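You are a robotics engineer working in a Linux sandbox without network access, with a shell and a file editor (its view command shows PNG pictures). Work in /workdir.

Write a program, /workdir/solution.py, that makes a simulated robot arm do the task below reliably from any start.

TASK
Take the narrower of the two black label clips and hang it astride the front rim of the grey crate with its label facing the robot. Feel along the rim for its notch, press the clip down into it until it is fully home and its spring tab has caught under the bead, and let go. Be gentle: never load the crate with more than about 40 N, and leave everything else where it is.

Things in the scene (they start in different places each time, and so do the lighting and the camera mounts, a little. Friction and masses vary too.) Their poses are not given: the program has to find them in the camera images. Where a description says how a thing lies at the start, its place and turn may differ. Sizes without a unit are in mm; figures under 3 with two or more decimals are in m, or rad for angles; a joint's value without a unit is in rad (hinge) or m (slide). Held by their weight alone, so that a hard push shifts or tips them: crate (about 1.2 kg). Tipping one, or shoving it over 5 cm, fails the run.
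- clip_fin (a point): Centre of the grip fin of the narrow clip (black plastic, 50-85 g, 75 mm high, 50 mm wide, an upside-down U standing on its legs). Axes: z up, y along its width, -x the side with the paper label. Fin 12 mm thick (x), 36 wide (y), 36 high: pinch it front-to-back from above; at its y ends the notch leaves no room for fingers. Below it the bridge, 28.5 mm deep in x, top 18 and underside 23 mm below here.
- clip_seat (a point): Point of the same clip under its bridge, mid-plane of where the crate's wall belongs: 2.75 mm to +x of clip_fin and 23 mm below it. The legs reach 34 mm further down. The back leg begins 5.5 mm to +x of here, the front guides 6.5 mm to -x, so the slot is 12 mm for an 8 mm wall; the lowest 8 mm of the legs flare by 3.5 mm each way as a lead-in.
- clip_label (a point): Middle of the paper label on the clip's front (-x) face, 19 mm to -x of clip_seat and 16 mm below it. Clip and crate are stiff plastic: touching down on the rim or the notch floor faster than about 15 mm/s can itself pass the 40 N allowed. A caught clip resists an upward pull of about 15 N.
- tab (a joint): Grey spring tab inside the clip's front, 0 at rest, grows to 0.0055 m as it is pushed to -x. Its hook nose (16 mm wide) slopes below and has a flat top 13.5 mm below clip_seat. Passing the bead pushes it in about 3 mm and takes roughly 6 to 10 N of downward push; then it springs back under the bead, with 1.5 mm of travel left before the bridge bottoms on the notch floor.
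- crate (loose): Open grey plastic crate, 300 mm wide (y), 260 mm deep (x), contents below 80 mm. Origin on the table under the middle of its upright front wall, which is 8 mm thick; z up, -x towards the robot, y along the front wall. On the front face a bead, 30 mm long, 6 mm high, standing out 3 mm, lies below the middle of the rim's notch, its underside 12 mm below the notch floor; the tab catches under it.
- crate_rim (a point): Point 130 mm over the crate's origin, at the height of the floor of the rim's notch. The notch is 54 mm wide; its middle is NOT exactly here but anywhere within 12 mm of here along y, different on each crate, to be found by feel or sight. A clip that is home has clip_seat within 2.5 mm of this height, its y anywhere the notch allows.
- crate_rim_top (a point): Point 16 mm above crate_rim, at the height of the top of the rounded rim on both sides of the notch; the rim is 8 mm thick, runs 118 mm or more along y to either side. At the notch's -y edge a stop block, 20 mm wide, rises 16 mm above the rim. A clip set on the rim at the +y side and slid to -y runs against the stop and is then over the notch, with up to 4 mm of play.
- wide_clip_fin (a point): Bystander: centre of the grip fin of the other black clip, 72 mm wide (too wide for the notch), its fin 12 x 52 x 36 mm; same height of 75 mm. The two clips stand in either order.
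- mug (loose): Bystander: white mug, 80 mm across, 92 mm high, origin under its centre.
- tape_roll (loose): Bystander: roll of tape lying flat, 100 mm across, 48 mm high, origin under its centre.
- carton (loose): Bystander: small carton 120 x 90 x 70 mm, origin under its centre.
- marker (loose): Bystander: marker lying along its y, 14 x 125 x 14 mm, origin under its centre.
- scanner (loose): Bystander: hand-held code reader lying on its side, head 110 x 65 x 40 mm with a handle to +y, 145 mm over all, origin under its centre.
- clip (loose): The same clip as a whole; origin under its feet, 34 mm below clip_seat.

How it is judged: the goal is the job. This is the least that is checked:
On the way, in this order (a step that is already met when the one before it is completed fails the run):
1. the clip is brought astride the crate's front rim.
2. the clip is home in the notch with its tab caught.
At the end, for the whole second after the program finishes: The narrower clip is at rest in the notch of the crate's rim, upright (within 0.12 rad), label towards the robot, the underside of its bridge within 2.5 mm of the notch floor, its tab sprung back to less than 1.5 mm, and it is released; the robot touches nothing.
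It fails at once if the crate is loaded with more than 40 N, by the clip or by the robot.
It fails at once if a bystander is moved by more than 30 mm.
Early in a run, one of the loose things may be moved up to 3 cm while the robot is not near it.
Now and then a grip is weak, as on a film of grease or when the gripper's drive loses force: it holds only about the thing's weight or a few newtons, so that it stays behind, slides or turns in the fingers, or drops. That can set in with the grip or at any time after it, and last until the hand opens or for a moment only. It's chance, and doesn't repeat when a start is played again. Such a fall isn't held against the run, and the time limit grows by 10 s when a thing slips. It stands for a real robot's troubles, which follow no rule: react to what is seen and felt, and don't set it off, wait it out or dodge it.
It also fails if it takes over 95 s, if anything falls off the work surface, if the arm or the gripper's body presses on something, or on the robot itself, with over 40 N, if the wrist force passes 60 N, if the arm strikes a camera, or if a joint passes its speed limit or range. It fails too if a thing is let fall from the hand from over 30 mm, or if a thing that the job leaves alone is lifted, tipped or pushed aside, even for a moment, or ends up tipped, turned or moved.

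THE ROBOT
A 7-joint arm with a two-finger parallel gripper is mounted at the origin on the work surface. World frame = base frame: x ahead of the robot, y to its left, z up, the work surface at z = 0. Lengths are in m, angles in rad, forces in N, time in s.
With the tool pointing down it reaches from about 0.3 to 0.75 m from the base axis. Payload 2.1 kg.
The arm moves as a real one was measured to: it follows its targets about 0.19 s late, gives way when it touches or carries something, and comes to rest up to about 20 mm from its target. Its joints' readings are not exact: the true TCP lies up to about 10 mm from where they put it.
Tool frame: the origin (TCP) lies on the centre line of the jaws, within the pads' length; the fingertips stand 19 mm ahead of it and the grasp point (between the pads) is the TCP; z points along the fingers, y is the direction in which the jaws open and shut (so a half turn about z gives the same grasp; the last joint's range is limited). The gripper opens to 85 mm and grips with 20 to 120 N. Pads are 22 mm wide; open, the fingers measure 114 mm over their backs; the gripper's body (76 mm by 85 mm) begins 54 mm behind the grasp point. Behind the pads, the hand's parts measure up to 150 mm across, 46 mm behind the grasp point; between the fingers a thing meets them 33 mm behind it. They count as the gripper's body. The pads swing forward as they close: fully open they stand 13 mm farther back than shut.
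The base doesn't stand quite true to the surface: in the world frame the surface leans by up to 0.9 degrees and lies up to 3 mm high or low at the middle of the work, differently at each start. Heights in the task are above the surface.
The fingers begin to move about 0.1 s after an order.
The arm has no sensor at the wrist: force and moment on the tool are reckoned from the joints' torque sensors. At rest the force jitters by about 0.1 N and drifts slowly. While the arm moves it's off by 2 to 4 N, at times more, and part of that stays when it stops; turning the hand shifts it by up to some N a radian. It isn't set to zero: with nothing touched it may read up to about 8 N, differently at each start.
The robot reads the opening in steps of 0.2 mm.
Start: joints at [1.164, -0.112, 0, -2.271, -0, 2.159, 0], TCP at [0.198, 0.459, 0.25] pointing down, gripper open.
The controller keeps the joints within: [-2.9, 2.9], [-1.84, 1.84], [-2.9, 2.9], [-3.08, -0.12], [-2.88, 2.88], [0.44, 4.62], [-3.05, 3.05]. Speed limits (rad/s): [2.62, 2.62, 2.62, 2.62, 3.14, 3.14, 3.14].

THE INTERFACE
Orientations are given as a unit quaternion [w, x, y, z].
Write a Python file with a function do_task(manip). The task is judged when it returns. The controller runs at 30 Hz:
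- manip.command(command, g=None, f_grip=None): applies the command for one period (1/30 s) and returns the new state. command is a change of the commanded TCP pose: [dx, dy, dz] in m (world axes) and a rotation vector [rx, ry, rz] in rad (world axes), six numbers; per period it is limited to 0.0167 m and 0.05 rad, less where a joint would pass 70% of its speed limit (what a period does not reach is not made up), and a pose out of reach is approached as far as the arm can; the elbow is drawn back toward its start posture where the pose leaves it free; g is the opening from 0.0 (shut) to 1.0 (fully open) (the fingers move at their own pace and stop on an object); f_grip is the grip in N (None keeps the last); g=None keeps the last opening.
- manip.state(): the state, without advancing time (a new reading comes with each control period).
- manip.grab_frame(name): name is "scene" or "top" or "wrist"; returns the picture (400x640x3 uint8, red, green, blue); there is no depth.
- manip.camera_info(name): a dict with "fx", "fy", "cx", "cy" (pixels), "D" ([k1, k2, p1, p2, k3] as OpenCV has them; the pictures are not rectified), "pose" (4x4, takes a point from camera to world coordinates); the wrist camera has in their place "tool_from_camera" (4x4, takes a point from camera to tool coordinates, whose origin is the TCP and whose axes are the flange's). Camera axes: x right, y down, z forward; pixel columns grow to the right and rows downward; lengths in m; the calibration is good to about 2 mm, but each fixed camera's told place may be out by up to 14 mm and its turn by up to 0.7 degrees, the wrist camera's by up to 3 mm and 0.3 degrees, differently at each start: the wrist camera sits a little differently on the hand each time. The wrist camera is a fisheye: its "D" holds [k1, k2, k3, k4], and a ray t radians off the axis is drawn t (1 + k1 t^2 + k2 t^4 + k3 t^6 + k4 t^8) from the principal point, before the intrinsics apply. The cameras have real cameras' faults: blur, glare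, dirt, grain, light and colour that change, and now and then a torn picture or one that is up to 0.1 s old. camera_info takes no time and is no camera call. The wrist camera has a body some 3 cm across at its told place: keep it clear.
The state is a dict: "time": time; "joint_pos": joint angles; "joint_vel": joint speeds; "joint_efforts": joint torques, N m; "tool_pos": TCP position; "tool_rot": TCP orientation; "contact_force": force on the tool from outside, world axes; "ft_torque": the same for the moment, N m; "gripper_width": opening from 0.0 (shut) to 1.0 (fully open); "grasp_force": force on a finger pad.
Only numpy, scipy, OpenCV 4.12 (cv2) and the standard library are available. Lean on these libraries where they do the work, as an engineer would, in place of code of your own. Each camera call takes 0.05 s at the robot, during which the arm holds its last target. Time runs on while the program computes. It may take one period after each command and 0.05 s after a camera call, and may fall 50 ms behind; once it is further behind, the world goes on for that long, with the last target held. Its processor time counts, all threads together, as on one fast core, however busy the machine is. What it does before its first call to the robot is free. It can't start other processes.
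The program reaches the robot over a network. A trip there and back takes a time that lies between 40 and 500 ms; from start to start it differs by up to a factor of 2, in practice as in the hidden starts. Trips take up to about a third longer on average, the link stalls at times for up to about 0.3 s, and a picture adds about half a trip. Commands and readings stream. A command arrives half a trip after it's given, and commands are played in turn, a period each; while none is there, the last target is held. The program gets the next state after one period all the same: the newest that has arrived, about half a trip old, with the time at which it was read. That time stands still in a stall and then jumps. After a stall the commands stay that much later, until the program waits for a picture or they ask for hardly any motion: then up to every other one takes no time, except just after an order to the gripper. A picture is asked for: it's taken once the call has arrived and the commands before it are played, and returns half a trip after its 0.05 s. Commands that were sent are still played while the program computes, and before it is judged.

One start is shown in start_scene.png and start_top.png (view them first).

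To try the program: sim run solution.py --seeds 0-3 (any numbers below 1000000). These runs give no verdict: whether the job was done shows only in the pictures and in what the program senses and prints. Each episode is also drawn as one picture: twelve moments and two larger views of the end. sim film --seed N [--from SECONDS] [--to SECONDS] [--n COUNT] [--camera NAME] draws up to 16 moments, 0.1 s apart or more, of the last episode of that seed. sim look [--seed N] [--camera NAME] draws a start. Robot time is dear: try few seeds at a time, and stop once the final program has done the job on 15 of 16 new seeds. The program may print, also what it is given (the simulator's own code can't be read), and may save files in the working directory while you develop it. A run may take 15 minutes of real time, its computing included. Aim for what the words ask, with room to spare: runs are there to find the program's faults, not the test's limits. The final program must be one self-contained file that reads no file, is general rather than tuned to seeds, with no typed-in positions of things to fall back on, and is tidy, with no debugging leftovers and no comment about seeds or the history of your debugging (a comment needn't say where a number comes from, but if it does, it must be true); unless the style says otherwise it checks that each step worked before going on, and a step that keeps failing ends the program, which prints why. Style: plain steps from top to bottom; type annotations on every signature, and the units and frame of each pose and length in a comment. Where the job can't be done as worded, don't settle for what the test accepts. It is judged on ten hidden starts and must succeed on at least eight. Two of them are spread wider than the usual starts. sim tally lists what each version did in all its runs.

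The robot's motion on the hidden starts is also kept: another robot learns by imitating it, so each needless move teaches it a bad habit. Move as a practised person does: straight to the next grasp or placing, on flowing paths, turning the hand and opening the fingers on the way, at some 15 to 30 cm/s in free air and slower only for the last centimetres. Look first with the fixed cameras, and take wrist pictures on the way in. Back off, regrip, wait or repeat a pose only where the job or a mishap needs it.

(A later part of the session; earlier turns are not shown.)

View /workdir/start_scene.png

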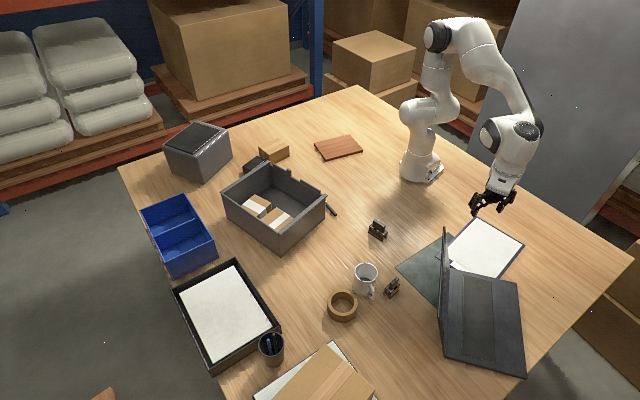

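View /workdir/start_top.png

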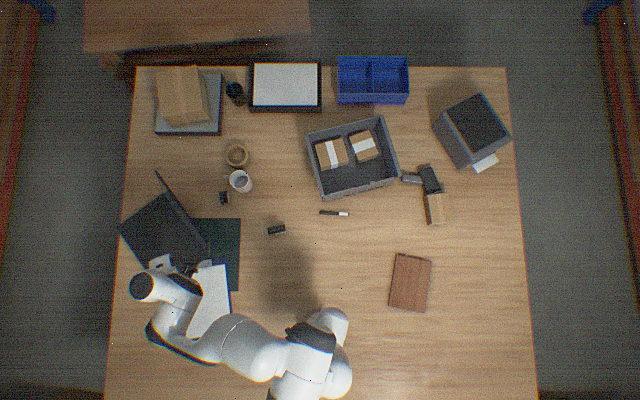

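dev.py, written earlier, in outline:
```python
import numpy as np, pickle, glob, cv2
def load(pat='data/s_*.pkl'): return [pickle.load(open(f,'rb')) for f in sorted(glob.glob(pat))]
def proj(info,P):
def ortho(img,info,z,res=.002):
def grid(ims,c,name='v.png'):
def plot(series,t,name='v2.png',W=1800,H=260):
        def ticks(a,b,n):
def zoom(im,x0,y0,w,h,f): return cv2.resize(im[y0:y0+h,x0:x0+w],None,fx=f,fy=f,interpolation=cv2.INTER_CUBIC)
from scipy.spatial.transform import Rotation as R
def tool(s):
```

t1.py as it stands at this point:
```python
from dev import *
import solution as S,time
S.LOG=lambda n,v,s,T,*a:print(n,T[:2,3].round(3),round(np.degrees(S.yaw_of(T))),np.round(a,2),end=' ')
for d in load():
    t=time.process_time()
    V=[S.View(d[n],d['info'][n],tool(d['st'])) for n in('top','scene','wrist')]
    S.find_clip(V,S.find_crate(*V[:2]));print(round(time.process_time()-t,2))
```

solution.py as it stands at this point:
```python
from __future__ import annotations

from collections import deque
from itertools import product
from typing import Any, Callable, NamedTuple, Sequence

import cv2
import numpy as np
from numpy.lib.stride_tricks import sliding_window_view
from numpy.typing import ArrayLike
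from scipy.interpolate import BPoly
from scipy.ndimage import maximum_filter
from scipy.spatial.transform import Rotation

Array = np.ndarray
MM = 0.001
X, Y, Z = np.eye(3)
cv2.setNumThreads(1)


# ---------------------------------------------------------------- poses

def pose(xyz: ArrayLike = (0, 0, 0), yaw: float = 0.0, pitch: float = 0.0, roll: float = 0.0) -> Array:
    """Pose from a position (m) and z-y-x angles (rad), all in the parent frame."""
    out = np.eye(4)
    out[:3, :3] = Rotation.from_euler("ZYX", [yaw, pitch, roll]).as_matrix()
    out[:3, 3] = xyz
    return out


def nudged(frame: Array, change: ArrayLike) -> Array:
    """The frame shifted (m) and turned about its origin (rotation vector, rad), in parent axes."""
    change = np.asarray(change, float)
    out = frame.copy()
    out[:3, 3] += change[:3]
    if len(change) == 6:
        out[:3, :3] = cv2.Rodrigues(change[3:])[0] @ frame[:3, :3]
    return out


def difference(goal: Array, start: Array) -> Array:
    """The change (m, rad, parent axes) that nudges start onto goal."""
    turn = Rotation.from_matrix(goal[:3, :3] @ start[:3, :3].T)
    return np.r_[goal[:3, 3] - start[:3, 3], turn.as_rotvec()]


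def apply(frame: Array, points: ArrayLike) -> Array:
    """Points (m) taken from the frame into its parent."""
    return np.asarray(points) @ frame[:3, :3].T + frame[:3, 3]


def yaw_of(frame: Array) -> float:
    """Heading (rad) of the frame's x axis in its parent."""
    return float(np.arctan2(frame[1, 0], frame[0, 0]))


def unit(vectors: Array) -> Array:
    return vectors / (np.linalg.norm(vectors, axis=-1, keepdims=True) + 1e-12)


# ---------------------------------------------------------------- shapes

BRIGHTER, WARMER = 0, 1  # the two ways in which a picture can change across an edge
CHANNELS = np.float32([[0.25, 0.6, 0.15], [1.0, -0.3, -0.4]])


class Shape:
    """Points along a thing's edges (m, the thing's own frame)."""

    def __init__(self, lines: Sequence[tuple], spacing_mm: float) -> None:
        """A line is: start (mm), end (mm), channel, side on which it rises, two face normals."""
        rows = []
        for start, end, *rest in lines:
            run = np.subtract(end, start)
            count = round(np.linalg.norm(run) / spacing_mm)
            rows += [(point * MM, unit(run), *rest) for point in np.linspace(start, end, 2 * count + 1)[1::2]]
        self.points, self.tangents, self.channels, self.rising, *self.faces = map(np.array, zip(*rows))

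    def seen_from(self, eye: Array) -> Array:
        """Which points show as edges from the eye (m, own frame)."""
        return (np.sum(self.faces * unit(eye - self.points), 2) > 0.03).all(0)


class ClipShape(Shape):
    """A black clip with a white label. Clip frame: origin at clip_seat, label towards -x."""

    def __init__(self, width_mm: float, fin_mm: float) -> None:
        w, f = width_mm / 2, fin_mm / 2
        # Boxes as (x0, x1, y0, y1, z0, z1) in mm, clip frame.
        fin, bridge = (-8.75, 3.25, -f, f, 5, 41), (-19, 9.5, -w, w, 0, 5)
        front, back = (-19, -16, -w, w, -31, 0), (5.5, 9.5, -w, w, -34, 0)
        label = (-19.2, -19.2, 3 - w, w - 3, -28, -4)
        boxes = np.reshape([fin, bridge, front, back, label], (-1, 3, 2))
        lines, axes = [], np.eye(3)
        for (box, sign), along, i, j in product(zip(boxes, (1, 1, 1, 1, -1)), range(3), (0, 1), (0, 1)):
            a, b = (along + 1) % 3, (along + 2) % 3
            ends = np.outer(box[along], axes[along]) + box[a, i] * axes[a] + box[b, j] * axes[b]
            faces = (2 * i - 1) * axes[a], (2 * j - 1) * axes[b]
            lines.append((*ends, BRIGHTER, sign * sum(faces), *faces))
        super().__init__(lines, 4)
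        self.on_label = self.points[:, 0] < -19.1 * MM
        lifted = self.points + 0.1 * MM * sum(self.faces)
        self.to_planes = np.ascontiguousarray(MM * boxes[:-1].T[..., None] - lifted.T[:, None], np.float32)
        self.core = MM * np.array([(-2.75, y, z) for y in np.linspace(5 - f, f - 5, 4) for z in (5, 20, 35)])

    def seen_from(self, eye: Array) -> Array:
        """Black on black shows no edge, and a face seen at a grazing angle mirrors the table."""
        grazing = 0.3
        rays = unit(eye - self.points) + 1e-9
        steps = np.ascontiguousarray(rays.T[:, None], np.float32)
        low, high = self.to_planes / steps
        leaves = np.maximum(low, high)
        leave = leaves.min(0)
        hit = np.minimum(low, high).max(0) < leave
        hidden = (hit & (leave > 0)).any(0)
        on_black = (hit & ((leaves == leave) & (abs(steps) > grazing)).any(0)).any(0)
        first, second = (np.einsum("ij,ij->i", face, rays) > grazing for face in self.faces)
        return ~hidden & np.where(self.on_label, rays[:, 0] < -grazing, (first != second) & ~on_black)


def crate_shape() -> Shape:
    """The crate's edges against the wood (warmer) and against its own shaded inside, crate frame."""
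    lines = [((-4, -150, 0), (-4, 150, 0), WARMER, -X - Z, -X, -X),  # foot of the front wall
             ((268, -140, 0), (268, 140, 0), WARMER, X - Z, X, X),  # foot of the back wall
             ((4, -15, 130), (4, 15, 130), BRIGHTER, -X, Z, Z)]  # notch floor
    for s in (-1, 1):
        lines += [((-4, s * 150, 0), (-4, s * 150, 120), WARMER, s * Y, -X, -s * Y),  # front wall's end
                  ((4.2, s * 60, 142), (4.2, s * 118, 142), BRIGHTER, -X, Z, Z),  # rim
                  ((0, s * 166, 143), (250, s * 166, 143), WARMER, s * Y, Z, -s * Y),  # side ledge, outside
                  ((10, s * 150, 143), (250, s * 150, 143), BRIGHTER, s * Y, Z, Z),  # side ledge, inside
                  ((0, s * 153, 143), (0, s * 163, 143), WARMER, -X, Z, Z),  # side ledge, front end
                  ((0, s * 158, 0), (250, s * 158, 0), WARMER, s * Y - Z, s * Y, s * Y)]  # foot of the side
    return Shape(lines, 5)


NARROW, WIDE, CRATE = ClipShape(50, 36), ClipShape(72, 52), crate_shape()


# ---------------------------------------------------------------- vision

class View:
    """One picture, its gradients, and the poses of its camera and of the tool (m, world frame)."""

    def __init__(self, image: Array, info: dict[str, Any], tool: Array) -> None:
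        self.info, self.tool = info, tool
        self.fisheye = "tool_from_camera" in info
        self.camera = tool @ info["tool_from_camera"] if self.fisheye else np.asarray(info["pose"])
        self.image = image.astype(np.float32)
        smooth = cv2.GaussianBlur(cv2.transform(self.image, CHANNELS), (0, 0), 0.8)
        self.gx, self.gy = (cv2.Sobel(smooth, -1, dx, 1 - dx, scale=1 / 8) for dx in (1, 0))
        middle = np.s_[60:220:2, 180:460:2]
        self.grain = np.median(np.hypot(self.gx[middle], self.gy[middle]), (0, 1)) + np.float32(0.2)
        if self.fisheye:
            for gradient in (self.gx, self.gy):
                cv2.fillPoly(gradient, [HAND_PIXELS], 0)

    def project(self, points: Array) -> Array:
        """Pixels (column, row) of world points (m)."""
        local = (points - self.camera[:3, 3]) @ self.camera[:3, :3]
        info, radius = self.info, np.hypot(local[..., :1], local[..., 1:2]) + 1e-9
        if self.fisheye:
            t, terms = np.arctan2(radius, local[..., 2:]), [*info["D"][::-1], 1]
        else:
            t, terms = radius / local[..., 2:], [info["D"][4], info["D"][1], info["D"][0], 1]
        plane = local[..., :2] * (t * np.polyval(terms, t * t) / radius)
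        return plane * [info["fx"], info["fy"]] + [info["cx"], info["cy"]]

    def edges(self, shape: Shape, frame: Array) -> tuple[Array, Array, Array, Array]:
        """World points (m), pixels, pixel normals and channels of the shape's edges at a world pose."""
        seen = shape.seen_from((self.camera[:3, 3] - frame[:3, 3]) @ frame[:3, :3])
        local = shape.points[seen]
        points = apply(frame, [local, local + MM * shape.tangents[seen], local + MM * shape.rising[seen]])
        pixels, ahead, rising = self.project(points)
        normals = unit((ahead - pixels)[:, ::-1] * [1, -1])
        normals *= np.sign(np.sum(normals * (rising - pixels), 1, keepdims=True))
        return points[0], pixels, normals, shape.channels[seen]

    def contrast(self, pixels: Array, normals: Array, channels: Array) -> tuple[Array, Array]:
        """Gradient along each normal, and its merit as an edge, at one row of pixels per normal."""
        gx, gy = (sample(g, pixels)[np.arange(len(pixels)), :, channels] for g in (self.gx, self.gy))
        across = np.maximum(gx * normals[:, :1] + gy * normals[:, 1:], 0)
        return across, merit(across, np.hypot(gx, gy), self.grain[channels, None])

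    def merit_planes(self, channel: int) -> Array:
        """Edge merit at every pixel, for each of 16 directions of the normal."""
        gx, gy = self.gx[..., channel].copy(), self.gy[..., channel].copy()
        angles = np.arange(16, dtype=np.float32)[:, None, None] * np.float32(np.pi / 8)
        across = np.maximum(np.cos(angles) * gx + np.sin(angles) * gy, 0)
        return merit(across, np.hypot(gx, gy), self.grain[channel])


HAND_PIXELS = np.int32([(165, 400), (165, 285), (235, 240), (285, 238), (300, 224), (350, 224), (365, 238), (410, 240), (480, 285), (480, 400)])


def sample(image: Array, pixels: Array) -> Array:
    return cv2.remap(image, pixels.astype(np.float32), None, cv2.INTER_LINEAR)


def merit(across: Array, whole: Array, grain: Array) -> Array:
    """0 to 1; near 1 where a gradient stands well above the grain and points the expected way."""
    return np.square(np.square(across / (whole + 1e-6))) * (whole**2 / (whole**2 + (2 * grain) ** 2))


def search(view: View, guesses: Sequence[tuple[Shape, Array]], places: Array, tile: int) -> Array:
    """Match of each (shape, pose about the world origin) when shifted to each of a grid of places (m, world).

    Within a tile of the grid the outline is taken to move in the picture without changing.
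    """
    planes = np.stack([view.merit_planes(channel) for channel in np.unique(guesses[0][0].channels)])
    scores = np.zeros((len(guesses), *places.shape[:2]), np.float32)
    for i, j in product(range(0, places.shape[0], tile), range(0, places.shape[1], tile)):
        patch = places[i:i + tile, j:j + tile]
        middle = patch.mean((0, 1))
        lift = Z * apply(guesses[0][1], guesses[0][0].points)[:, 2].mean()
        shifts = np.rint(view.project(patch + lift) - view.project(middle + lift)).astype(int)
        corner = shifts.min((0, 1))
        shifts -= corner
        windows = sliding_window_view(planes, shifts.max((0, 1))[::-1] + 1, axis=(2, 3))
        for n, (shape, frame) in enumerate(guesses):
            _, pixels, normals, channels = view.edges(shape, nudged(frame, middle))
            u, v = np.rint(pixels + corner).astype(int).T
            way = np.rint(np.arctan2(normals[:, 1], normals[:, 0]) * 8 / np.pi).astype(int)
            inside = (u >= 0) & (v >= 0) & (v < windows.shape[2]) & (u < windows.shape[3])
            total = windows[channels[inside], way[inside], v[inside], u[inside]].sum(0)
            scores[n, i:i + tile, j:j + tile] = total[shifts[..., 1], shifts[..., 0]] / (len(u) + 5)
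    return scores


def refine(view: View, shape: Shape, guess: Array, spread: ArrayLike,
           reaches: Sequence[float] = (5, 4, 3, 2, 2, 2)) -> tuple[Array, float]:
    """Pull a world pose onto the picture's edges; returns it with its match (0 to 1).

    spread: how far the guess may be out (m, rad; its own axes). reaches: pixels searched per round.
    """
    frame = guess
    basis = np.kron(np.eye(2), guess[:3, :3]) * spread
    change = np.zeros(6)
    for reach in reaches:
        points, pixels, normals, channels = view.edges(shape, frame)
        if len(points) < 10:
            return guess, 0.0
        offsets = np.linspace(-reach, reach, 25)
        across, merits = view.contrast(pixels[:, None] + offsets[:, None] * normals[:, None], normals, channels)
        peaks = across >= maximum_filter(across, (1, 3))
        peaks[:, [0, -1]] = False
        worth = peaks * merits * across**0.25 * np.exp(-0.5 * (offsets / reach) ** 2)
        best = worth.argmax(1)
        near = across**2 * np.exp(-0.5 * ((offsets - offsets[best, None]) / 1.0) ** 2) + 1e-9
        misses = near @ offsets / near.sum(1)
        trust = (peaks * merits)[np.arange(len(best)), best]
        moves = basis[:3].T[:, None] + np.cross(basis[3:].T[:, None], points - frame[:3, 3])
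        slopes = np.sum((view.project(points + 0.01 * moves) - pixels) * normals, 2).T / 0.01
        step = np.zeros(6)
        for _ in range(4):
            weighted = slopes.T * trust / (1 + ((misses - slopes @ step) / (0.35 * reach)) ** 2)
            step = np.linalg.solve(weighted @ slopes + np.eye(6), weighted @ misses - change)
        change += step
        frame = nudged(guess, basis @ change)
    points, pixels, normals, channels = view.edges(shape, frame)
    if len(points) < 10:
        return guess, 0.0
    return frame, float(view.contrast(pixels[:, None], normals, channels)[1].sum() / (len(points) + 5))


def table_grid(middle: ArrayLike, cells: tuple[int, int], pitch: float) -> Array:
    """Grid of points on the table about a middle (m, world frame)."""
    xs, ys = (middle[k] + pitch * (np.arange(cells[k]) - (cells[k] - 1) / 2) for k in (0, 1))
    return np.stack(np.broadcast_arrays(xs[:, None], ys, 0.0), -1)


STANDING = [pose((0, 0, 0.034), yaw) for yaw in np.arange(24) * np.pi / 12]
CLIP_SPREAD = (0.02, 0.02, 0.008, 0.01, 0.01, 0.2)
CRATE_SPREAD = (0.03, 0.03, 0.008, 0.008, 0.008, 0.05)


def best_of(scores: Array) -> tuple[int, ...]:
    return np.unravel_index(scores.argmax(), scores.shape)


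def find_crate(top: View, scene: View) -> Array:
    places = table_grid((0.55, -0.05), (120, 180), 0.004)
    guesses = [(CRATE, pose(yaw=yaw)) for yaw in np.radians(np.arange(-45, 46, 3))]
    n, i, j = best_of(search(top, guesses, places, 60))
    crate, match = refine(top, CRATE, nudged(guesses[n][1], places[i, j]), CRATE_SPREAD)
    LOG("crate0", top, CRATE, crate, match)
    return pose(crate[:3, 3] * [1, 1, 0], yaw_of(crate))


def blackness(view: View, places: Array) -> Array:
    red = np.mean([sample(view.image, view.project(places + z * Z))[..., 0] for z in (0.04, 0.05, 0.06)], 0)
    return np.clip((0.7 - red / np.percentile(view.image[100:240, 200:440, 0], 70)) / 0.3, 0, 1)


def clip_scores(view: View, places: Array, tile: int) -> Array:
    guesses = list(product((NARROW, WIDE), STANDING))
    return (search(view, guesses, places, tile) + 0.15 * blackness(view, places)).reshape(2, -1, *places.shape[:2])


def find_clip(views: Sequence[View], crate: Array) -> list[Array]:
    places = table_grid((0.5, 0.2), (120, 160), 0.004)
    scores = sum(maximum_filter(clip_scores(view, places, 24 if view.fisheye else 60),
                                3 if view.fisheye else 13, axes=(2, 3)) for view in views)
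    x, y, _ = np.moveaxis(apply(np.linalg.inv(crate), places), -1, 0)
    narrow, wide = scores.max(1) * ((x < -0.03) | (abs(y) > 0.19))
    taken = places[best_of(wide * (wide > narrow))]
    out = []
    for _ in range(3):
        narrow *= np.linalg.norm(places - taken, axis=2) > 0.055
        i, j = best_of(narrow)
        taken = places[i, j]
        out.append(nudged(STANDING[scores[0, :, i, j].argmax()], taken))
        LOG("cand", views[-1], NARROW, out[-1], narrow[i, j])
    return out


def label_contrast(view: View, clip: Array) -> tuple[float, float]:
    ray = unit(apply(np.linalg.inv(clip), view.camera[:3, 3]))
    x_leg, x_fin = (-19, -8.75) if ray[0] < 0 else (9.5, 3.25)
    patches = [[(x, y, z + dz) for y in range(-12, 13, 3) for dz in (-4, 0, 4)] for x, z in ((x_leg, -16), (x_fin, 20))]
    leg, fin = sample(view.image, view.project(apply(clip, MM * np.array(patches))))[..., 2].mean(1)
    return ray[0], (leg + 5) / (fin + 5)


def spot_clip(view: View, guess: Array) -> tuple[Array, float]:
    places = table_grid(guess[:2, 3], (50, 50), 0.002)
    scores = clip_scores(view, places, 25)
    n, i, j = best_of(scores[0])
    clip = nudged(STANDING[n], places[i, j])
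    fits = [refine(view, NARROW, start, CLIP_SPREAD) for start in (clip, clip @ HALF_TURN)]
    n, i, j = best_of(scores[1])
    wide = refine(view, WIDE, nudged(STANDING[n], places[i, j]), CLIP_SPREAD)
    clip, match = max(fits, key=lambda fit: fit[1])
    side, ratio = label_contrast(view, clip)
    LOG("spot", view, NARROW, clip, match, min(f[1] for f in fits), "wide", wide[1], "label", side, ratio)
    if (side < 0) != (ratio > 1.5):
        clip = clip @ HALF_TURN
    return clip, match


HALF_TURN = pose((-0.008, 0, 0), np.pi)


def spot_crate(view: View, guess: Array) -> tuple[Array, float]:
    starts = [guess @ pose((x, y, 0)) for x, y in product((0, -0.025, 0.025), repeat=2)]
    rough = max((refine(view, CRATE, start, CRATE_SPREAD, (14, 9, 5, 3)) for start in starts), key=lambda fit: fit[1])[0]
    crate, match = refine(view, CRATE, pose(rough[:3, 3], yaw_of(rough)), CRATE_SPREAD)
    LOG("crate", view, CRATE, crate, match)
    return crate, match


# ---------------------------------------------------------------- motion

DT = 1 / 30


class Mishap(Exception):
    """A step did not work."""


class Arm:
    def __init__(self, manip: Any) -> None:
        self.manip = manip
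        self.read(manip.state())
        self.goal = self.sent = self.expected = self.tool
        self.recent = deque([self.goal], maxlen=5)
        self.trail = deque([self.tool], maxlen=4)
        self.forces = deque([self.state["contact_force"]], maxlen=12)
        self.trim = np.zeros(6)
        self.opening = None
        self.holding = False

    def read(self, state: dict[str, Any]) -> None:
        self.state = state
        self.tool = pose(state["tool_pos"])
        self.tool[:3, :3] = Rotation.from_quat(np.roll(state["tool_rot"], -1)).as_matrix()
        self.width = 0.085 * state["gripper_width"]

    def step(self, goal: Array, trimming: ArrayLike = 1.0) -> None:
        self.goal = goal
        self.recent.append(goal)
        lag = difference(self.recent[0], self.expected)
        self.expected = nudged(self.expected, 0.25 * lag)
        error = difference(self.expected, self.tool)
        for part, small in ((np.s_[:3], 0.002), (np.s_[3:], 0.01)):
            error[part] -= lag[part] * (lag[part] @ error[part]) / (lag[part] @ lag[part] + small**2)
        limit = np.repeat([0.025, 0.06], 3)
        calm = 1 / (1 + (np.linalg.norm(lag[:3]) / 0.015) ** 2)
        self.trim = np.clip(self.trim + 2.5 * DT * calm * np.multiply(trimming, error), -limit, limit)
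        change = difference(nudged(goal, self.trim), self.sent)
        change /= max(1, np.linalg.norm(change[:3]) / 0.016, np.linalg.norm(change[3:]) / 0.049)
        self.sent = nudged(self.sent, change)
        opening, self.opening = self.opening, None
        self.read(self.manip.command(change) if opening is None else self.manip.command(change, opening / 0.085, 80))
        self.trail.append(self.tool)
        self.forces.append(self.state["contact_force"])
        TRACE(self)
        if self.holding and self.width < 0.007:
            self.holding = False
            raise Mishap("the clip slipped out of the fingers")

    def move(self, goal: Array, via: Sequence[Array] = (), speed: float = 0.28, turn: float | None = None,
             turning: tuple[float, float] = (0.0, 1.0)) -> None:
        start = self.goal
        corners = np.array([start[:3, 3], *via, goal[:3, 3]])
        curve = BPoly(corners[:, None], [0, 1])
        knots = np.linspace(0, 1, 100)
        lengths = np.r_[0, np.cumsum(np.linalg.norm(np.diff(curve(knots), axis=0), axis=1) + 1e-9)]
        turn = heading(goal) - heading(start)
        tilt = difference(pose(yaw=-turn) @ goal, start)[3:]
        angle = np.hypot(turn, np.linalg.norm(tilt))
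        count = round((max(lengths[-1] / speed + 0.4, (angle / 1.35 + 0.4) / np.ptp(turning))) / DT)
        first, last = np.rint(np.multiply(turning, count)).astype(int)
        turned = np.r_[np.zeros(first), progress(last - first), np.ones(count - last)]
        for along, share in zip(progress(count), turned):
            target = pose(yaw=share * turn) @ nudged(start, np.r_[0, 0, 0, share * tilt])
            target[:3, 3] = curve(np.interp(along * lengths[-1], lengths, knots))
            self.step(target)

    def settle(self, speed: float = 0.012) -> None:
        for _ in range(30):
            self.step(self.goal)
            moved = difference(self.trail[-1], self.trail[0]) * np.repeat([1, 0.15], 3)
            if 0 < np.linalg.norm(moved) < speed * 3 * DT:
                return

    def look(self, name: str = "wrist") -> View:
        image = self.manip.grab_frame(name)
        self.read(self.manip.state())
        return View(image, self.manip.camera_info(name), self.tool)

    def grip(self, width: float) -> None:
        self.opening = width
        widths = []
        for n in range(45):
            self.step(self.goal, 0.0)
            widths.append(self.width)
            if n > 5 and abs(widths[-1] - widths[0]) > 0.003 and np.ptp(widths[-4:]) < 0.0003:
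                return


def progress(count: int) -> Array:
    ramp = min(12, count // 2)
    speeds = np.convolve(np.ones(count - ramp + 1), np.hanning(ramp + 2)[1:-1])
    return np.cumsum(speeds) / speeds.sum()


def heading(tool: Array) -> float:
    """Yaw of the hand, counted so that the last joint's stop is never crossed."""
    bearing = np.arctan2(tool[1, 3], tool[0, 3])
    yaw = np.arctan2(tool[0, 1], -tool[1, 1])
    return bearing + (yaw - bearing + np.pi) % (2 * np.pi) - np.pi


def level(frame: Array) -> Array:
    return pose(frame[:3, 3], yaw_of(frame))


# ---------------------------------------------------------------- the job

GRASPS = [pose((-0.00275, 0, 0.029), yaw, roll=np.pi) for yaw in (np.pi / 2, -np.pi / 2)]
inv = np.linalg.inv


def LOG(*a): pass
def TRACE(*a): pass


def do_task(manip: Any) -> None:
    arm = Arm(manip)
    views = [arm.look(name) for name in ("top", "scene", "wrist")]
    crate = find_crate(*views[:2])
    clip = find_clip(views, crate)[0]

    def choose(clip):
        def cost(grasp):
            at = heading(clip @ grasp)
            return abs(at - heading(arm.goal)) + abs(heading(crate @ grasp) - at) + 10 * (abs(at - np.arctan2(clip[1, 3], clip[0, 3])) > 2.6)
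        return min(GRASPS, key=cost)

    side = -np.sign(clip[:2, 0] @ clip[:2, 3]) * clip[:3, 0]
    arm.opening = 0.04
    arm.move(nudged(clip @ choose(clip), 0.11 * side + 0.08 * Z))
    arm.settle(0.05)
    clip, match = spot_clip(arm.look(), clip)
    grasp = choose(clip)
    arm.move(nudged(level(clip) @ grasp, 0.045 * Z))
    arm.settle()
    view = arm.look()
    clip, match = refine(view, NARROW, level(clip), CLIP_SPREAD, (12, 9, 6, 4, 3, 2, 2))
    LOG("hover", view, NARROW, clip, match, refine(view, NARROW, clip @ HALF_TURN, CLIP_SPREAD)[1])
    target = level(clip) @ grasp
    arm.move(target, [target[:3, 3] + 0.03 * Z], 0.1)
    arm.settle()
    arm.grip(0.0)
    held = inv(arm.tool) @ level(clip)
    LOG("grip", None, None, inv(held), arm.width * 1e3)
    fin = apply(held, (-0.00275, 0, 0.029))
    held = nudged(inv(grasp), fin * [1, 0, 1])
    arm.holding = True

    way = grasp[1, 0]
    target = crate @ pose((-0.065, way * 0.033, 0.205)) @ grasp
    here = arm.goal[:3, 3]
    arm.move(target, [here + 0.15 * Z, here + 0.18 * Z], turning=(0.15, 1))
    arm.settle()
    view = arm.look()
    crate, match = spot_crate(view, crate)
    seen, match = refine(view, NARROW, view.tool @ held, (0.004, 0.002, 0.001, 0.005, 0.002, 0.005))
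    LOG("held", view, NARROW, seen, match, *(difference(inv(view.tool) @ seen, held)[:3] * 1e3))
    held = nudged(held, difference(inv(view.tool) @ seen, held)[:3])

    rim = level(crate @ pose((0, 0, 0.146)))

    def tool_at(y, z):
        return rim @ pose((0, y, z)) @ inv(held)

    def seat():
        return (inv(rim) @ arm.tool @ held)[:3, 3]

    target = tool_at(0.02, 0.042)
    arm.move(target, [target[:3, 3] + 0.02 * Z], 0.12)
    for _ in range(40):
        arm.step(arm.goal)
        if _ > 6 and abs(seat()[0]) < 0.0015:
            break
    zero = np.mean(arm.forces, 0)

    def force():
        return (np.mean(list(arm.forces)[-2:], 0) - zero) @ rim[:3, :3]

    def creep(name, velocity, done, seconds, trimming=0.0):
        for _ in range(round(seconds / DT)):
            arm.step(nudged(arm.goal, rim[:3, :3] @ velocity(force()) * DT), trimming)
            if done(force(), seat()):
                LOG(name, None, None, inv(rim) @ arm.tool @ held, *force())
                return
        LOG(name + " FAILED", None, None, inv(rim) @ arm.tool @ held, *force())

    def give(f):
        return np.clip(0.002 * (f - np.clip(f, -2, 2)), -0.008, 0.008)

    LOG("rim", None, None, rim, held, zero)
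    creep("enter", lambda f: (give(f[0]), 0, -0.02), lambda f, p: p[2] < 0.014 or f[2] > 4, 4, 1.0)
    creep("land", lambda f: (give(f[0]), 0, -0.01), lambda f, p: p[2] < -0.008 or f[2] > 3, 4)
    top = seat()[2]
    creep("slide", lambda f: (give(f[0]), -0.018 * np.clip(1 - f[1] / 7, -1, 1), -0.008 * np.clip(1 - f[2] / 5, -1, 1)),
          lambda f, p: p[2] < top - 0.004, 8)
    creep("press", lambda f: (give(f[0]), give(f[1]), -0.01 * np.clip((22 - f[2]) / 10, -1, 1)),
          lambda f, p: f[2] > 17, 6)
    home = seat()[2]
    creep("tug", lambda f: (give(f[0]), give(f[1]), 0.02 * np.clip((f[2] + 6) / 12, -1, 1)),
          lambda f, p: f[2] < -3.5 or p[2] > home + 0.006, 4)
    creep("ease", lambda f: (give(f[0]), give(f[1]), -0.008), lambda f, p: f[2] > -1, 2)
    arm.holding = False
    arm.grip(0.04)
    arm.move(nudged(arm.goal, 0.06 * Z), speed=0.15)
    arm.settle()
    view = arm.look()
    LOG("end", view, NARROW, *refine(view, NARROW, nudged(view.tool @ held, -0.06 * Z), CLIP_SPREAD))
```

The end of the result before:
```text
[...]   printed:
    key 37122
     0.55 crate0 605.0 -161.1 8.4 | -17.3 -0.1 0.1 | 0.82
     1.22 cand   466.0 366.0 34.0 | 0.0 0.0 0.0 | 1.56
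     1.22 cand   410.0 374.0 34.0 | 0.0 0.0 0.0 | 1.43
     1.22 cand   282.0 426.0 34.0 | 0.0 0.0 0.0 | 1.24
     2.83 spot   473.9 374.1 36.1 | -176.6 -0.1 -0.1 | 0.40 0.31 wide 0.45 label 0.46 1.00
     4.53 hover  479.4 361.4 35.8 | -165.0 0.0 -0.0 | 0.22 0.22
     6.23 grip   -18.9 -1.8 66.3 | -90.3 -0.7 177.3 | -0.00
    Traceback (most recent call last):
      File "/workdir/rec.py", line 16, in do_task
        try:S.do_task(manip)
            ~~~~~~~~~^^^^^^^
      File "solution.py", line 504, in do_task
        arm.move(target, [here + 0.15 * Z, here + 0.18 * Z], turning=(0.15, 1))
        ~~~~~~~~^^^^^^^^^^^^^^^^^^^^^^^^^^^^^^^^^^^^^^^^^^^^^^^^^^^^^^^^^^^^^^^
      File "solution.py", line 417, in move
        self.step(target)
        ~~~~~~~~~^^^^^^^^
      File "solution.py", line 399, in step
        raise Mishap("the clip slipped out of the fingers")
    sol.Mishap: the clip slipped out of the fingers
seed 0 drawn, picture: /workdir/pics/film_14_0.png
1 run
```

```bash
cd /workdir; python3 - <<'E'
s=open('solution.py').read()
a=s.index('    narrow, wide = scores.max(1)');b=s.index('def label_contrast')
s=s[:a]+'''    scores *= (x < -0.03) | (abs(y) > 0.19)
    clips, matches = [], []
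    for _ in range(6):
        distance = np.linalg.norm(places - places[best_of(scores)[2:]], axis=2)
        near = distance < 0.02
        for shape, table in zip((NARROW, WIDE), scores[..., near]):
            n, k = best_of(table)
            guess = nudged(STANDING[n], places[near][k])
            fits = [fit_nearby(view, shape, guess) for view in views]
            matches.append(sum(match for _, match in fits))
            clips.append(guess)
            LOG("cand", views[-1], shape, guess, table.max(), matches[-1], *[m for _, m in fits])
        scores[..., distance < 0.055] = 0
    narrow, wide = np.reshape(matches, (-1, 2)).T
    pairs = (narrow[:, None] + wide) * (1 - np.eye(len(wide)))
    return [clips[2 * k] for k in np.argsort(-pairs.max(1))]


def fit_nearby(view: View, shape: Shape, guess: Array) -> tuple[Array, float]:
    places = table_grid(guess[:2, 3], (25, 25), 0.001 if view.fisheye else 0.002)
    turns = [pose((0, 0, 0.034), yaw_of(guess) + turn) for turn in (0, -0.15, 0.15, np.pi)]
    n, i, j = best_of(search(view, [(shape, turn) for turn in turns], places, 25))
    clip, match = refine(view, shape, nudged(turns[n], places[i, j]), CLIP_SPREAD, (2, 2, 1.5))
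    return clip, match + 0.15 * blackness(view, places)[i, j]


'''+s[b:]
open('solution.py','w').write(s)
E
cat > t1.py <<'E'
from dev import *
import solution as S,time
S.LOG=lambda n,v,s,T,*a:print(n,T[:2,3].round(3),round(np.degrees(S.yaw_of(T))),np.round(a,2),end='\n' if s is not S.NARROW else '   ')
for d in load():
    t=time.process_time()
    V=[S.View(d[n],d['info'][n],tool(d['st'])) for n in('top','scene','wrist')]
    print('=>',S.find_clip(V,S.find_crate(*V[:2]))[0][:2,3],round(time.process_time()-t,2))
E
OPENBLAS_NUM_THREADS=1 python3 t1.py
```

View /workdir/pics/film_14_0.png

```text
crate0 [ 0.605 -0.161] -17 [0.82]
cand [0.438 0.218] 120 [2.08 2.07 0.81 0.56 0.7 ]   cand [0.43  0.214] 120 [1.89 1.84 0.67 0.59 0.58]
cand [0.466 0.366] 0 [1.56 1.76 0.61 0.65 0.51]   cand [0.466 0.378] 0 [1.85 1.98 0.61 0.76 0.61]
cand [0.41  0.374] 0 [1.43 1.59 0.41 0.67 0.51]   cand [0.41  0.382] 0 [1.46 1.67 0.39 0.76 0.52]
cand [0.398 0.178] -60 [1.24 1.58 0.8  0.63 0.15]   cand [0.398 0.178] -60 [1.33 1.34 0.63 0.58 0.13]
cand [0.282 0.426] 0 [1.25 1.45 0.45 0.49 0.51]   cand [0.282 0.434] 0 [1.21 1.34 0.46 0.4  0.48]
cand [0.694 0.262] 45 [1.13 1.22 0.33 0.51 0.38]   cand [0.69  0.258] 45 [1.24 1.19 0.2  0.64 0.35]
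=> [0.438 0.218] 1.68
crate0 [ 0.596 -0.186] -2 [0.73]
cand [0.578 0.266] 60 [2.27 2.43 0.84 0.85 0.74]   cand [0.578 0.266] 60 [1.94 2.04 0.72 0.63 0.69]
cand [0.45  0.154] 0 [1.8  1.9  0.71 0.68 0.52]   cand [0.446 0.17 ] 0 [2.1  2.3  0.84 0.82 0.64]
cand [0.534 0.302] 75 [1.71 1.81 0.5  0.84 0.46]   cand [0.534 0.302] 75 [1.46 1.7  0.66 0.55 0.49]
cand [0.418 0.222] 0 [1.34 1.32 0.44 0.62 0.25]   cand [0.418 0.222] 0 [1.46 1.48 0.48 0.82 0.19]
cand [0.422 0.362] -90 [1.41 1.28 0.55 0.3  0.43]   cand [0.41 0.37] 90 [1.45 1.41 0.56 0.39 0.46]
cand [0.474 0.218] 75 [1.31 1.43 0.54 0.55 0.34]   cand [0.474 0.218] 75 [1.41 1.25 0.39 0.56 0.31]
=> [0.578 0.266] 1.62
crate0 [ 0.621 -0.089] 15 [0.65]
cand [0.482 0.246] 0 [1.74 1.88 0.68 0.69 0.52]   cand [0.482 0.234] 15 [1.93 2.34 0.77 0.85 0.72]
cand [0.526 0.362] -90 [1.74 1.95 0.59 0.68 0.68]   cand [0.526 0.362] -90 [1.53 1.64 0.45 0.54 0.64]
cand [0.686 0.33 ] 60 [1.56 1.58 0.57 0.66 0.34]   cand [0.69  0.326] 60 [1.49 1.47 0.56 0.53 0.37]
cand [0.314 0.366] 90 [1.35 1.28 0.45 0.36 0.47]   cand [0.322 0.366] 90 [1.45 1.33 0.48 0.39 0.45]
cand [0.446 0.278] 180 [1.33 1.42 0.69 0.36 0.38]   cand [0.454 0.282] 15 [1.45 1.59 0.79 0.52 0.29]
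cand [0.638 0.282] 60 [1.42 1.46 0.47 0.67 0.31]   cand [0.646 0.278] 30 [1.29 1.24 0.44 0.4  0.41]
=> [0.526 0.362] 1.52
crate0 [ 0.62  -0.156] 3 [0.79]
cand [0.538 0.23 ] 75 [2.35 2.5  0.92 0.9  0.69]   cand [0.53  0.234] 75 [2.09 2.24 0.87 0.69 0.68]
cand [0.47  0.298] 0 [1.79 1.85 0.73 0.65 0.48]   cand [0.47  0.306] 0 [2.16 2.27 0.79 0.85 0.63]
cand [0.482 0.246] 75 [1.45 1.64 0.75 0.44 0.46]   cand [0.482 0.246] 75 [1.59 1.74 0.72 0.61 0.41]
cand [0.358 0.358] -90 [1.19 1.08 0.39 0.27 0.42]   cand [0.358 0.358] -90 [1.33 1.19 0.44 0.3  0.45]
cand [0.682 0.27 ] 45 [1.32 1.17 0.31 0.51 0.35]   cand [0.682 0.266] 45 [1.27 1.28 0.27 0.63 0.38]
cand [0.458 0.014] -150 [1.23 1.18 0.52 0.28 0.38]   cand [ 0.462 -0.002] -165 [1.31 1.14 0.5  0.34 0.29]
=> [0.538 0.23 ] 1.56
crate0 [ 0.573 -0.12 ] -15 [0.74]
cand [0.494 0.27 ] 90 [2.14 2.32 0.79 0.8  0.72]   cand [0.502 0.274] 90 [2.03 2.03 0.73 0.66 0.64]
cand [0.446 0.35 ] 0 [1.79 1.66 0.57 0.59 0.5 ]   cand [0.442 0.362] 0 [2.11 1.99 0.61 0.78 0.6 ]
cand [0.446 0.298] 90 [1.71 1.81 0.83 0.65 0.33]   cand [0.442 0.29 ] 90 [1.55 1.56 0.58 0.58 0.4 ]
cand [0.382 0.37 ] 0 [1.52 1.7  0.55 0.64 0.51]   cand [0.39  0.382] 180 [1.63 1.8  0.58 0.75 0.46]
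cand [0.446 0.238] -90 [1.55 1.59 0.75 0.8  0.05]   cand [0.45  0.234] -90 [1.32 1.19 0.58 0.54 0.07]
cand [0.542 0.454] -90 [1.47 1.38 0.57 0.29 0.52]   cand [0.534 0.458] 75 [1.31 1.36 0.33 0.42 0.61]
=> [0.494 0.27 ] 1.6
crate0 [ 0.521 -0.094] -8 [0.69]
cand [0.498 0.178] 90 [2.4  2.58 0.88 0.87 0.82]   cand [0.506 0.182] 90 [1.81 1.9  0.67 0.62 0.61]
cand [0.478 0.342] 0 [1.71 1.83 0.7  0.64 0.49]   cand [0.478 0.354] 0 [1.95 2.1  0.8  0.71 0.6 ]
cand [0.454 0.142] -90 [1.58 1.86 0.88 0.87 0.11]   cand [0.446 0.154] 90 [1.35 1.41 0.7  0.6  0.11]
cand [0.438 0.314] 0 [1.41 1.55 0.7  0.64 0.21]   cand [0.438 0.314] 0 [1.53 1.55 0.62 0.71 0.23]
cand [0.43  0.382] 180 [1.3  1.4  0.64 0.36 0.4 ]   cand [0.43  0.382] 180 [1.42 1.55 0.8  0.39 0.37]
cand [0.306 0.362] 90 [1.26 1.15 0.36 0.37 0.43]   cand [0.29  0.362] 90 [1.39 1.37 0.38 0.5  0.49]
=> [0.498 0.178] 1.61
crate0 [ 0.463 -0.181] -4 [0.81]
cand [0.462 0.138] -15 [2.13 1.98 0.75 0.71 0.52]   cand [0.466 0.154] -15 [2.38 2.48 0.89 0.83 0.75]
cand [0.422 0.118] -15 [1.64 1.68 0.75 0.69 0.25]   cand [0.418 0.126] -15 [1.57 2.   0.89 0.81 0.29]
cand [0.394 0.358] -90 [1.46 1.43 0.53 0.42 0.47]   cand [0.394 0.358] -90 [1.53 1.51 0.55 0.47 0.49]
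cand [0.418 0.182] 165 [1.27 1.39 0.75 0.47 0.17]   cand [0.418 0.182] 165 [1.41 1.59 0.89 0.56 0.14]
cand [0.454 0.03 ] 0 [1.23 1.14 0.59 0.3  0.26]   cand [0.454 0.038] 0 [1.4  1.18 0.61 0.33 0.25]
cand [0.338 0.366] 90 [1.28 1.2  0.43 0.44 0.33]   cand [0.338 0.366] 90 [1.37 1.29 0.49 0.42 0.38]
=> [0.422 0.118] 1.49
crate0 [ 0.478 -0.028] -9 [0.7]
cand [0.466 0.198] -30 [1.71 1.72 0.74 0.53 0.46]   cand [0.462 0.194] -30 [1.89 1.89 0.88 0.45 0.56]
cand [0.418 0.414] 30 [1.76 1.81 0.52 0.75 0.54]   cand [0.414 0.398] 0 [1.35 1.52 0.54 0.49 0.49]
cand [0.402 0.182] 165 [1.37 1.45 0.74 0.49 0.22]   cand [0.406 0.198] 165 [1.43 1.7  0.88 0.62 0.19]
cand [0.398 0.358] -90 [1.36 1.24 0.56 0.21 0.48]   cand [0.382 0.358] -90 [1.39 1.38 0.58 0.31 0.5 ]
cand [0.318 0.366] 90 [1.26 1.16 0.42 0.3  0.45]   cand [0.31  0.366] 90 [1.38 1.34 0.47 0.38 0.49]
cand [0.358 0.41 ] 30 [1.35 1.41 0.38 0.76 0.28]   cand [0.35 0.41] 30 [1.15 1.13 0.33 0.52 0.28]
=> [0.418 0.414] 1.55
crate0 [ 0.53 -0.03] 10 [0.78]
cand [0.438 0.322] -15 [1.87 1.95 0.76 0.69 0.5 ]   cand [0.438 0.334] -15 [2.04 2.2  0.76 0.84 0.6 ]
cand [0.51 0.31] 30 [1.86 2.08 0.61 0.78 0.68]   cand [0.506 0.318] 30 [1.49 1.7  0.53 0.62 0.55]
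cand [0.41  0.286] -15 [1.43 1.54 0.7  0.69 0.15]   cand [0.406 0.286] -15 [1.24 1.23 0.71 0.34 0.18]
cand [0.358 0.366] 90 [1.27 1.15 0.49 0.21 0.45]   cand [0.358 0.366] 90 [1.41 1.24 0.53 0.25 0.46]
cand [0.414 0.498] -45 [1.36 1.34 0.48 0.56 0.3 ]   cand [0.406 0.494] -60 [1.4  1.44 0.53 0.62 0.29]
cand [0.358 0.466] -45 [1.28 1.29 0.43 0.57 0.29]   cand [0.358 0.466] -60 [1.38 1.47 0.48 0.62 0.37]
=> [0.51 0.31] 1.51
crate0 [ 0.564 -0.005] -10 [0.62]
cand [0.478 0.274] 60 [2.33 2.57 0.85 0.9  0.82]   cand [0.474 0.278] 60 [1.94 2.15 0.73 0.67 0.76]
cand [0.502 0.35 ] 0 [1.73 1.86 0.75 0.59 0.51]   cand [0.502 0.358] 0 [2.05 2.2  0.81 0.74 0.65]
cand [0.434 0.31 ] 75 [1.53 1.68 0.33 0.9  0.45]   cand [0.434 0.31 ] 75 [1.36 1.59 0.54 0.61 0.44]
cand [0.458 0.394] 0 [1.14 1.21 0.51 0.47 0.23]   cand [0.458 0.394] 0 [1.4  1.44 0.5  0.74 0.2 ]
cand [0.714 0.302] 180 [1.32 1.36 0.57 0.37 0.42]   cand [0.71  0.298] 60 [1.37 1.32 0.43 0.53 0.36]
cand [0.41  0.366] 90 [1.23 1.15 0.46 0.23 0.46]   cand [0.398 0.366] 90 [1.35 1.21 0.48 0.25 0.48]
=> [0.478 0.274] 1.45
crate0 [ 0.583 -0.144] -12 [0.81]
cand [0.514 0.162] 45 [2.26 2.4  0.83 0.85 0.72]   cand [0.522 0.162] 45 [1.88 1.89 0.63 0.56 0.69]
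cand [0.494 0.342] -15 [1.88 1.96 0.73 0.72 0.51]   cand [0.494 0.354] -15 [2.25 2.44 0.89 0.88 0.67]
cand [0.438 0.374] 165 [1.6  1.83 0.67 0.71 0.45]   cand [0.446 0.382] -15 [1.83 2.15 0.89 0.88 0.38]
cand [0.466 0.19 ] 45 [1.78 2.07 0.83 0.84 0.41]   cand [0.474 0.202] 45 [1.55 1.74 0.64 0.58 0.52]
cand [0.446 0.326] -15 [1.53 1.59 0.72 0.72 0.16]   cand [0.446 0.326] -15 [1.37 1.51 0.89 0.46 0.16]
cand [0.394 0.494] -45 [1.35 1.36 0.46 0.6  0.31]   cand [0.406 0.502] -45 [1.39 1.4  0.48 0.6  0.32]
=> [0.514 0.162] 1.34
crate0 [ 0.491 -0.206] -16 [0.83]
cand [0.47  0.358] 0 [1.83 1.95 0.72 0.73 0.5 ]   cand [0.466 0.366] 0 [2.13 2.36 0.85 0.85 0.66]
cand [0.454 0.278] 90 [2.12 2.47 0.84 0.77 0.87]   cand [0.458 0.278] 90 [1.93 2.19 0.69 0.77 0.74]
cand [0.406 0.374] 180 [1.52 1.6  0.76 0.3  0.54]   cand [0.406 0.386] 180 [1.55 1.72 0.86 0.34 0.52]
cand [ 0.45 -0.03] -30 [1.48 1.44 0.63 0.52 0.29]   cand [ 0.45  -0.018] 150 [1.55 1.4  0.68 0.48 0.24]
cand [0.354 0.358] -90 [1.27 1.13 0.36 0.34 0.42]   cand [0.354 0.362] -90 [1.49 1.35 0.52 0.38 0.45]
cand [0.426 0.326] 0 [1.45 1.71 0.76 0.73 0.22]   cand [0.426 0.326] 0 [1.47 1.98 0.86 0.85 0.27]
=> [0.454 0.278] 1.33
```

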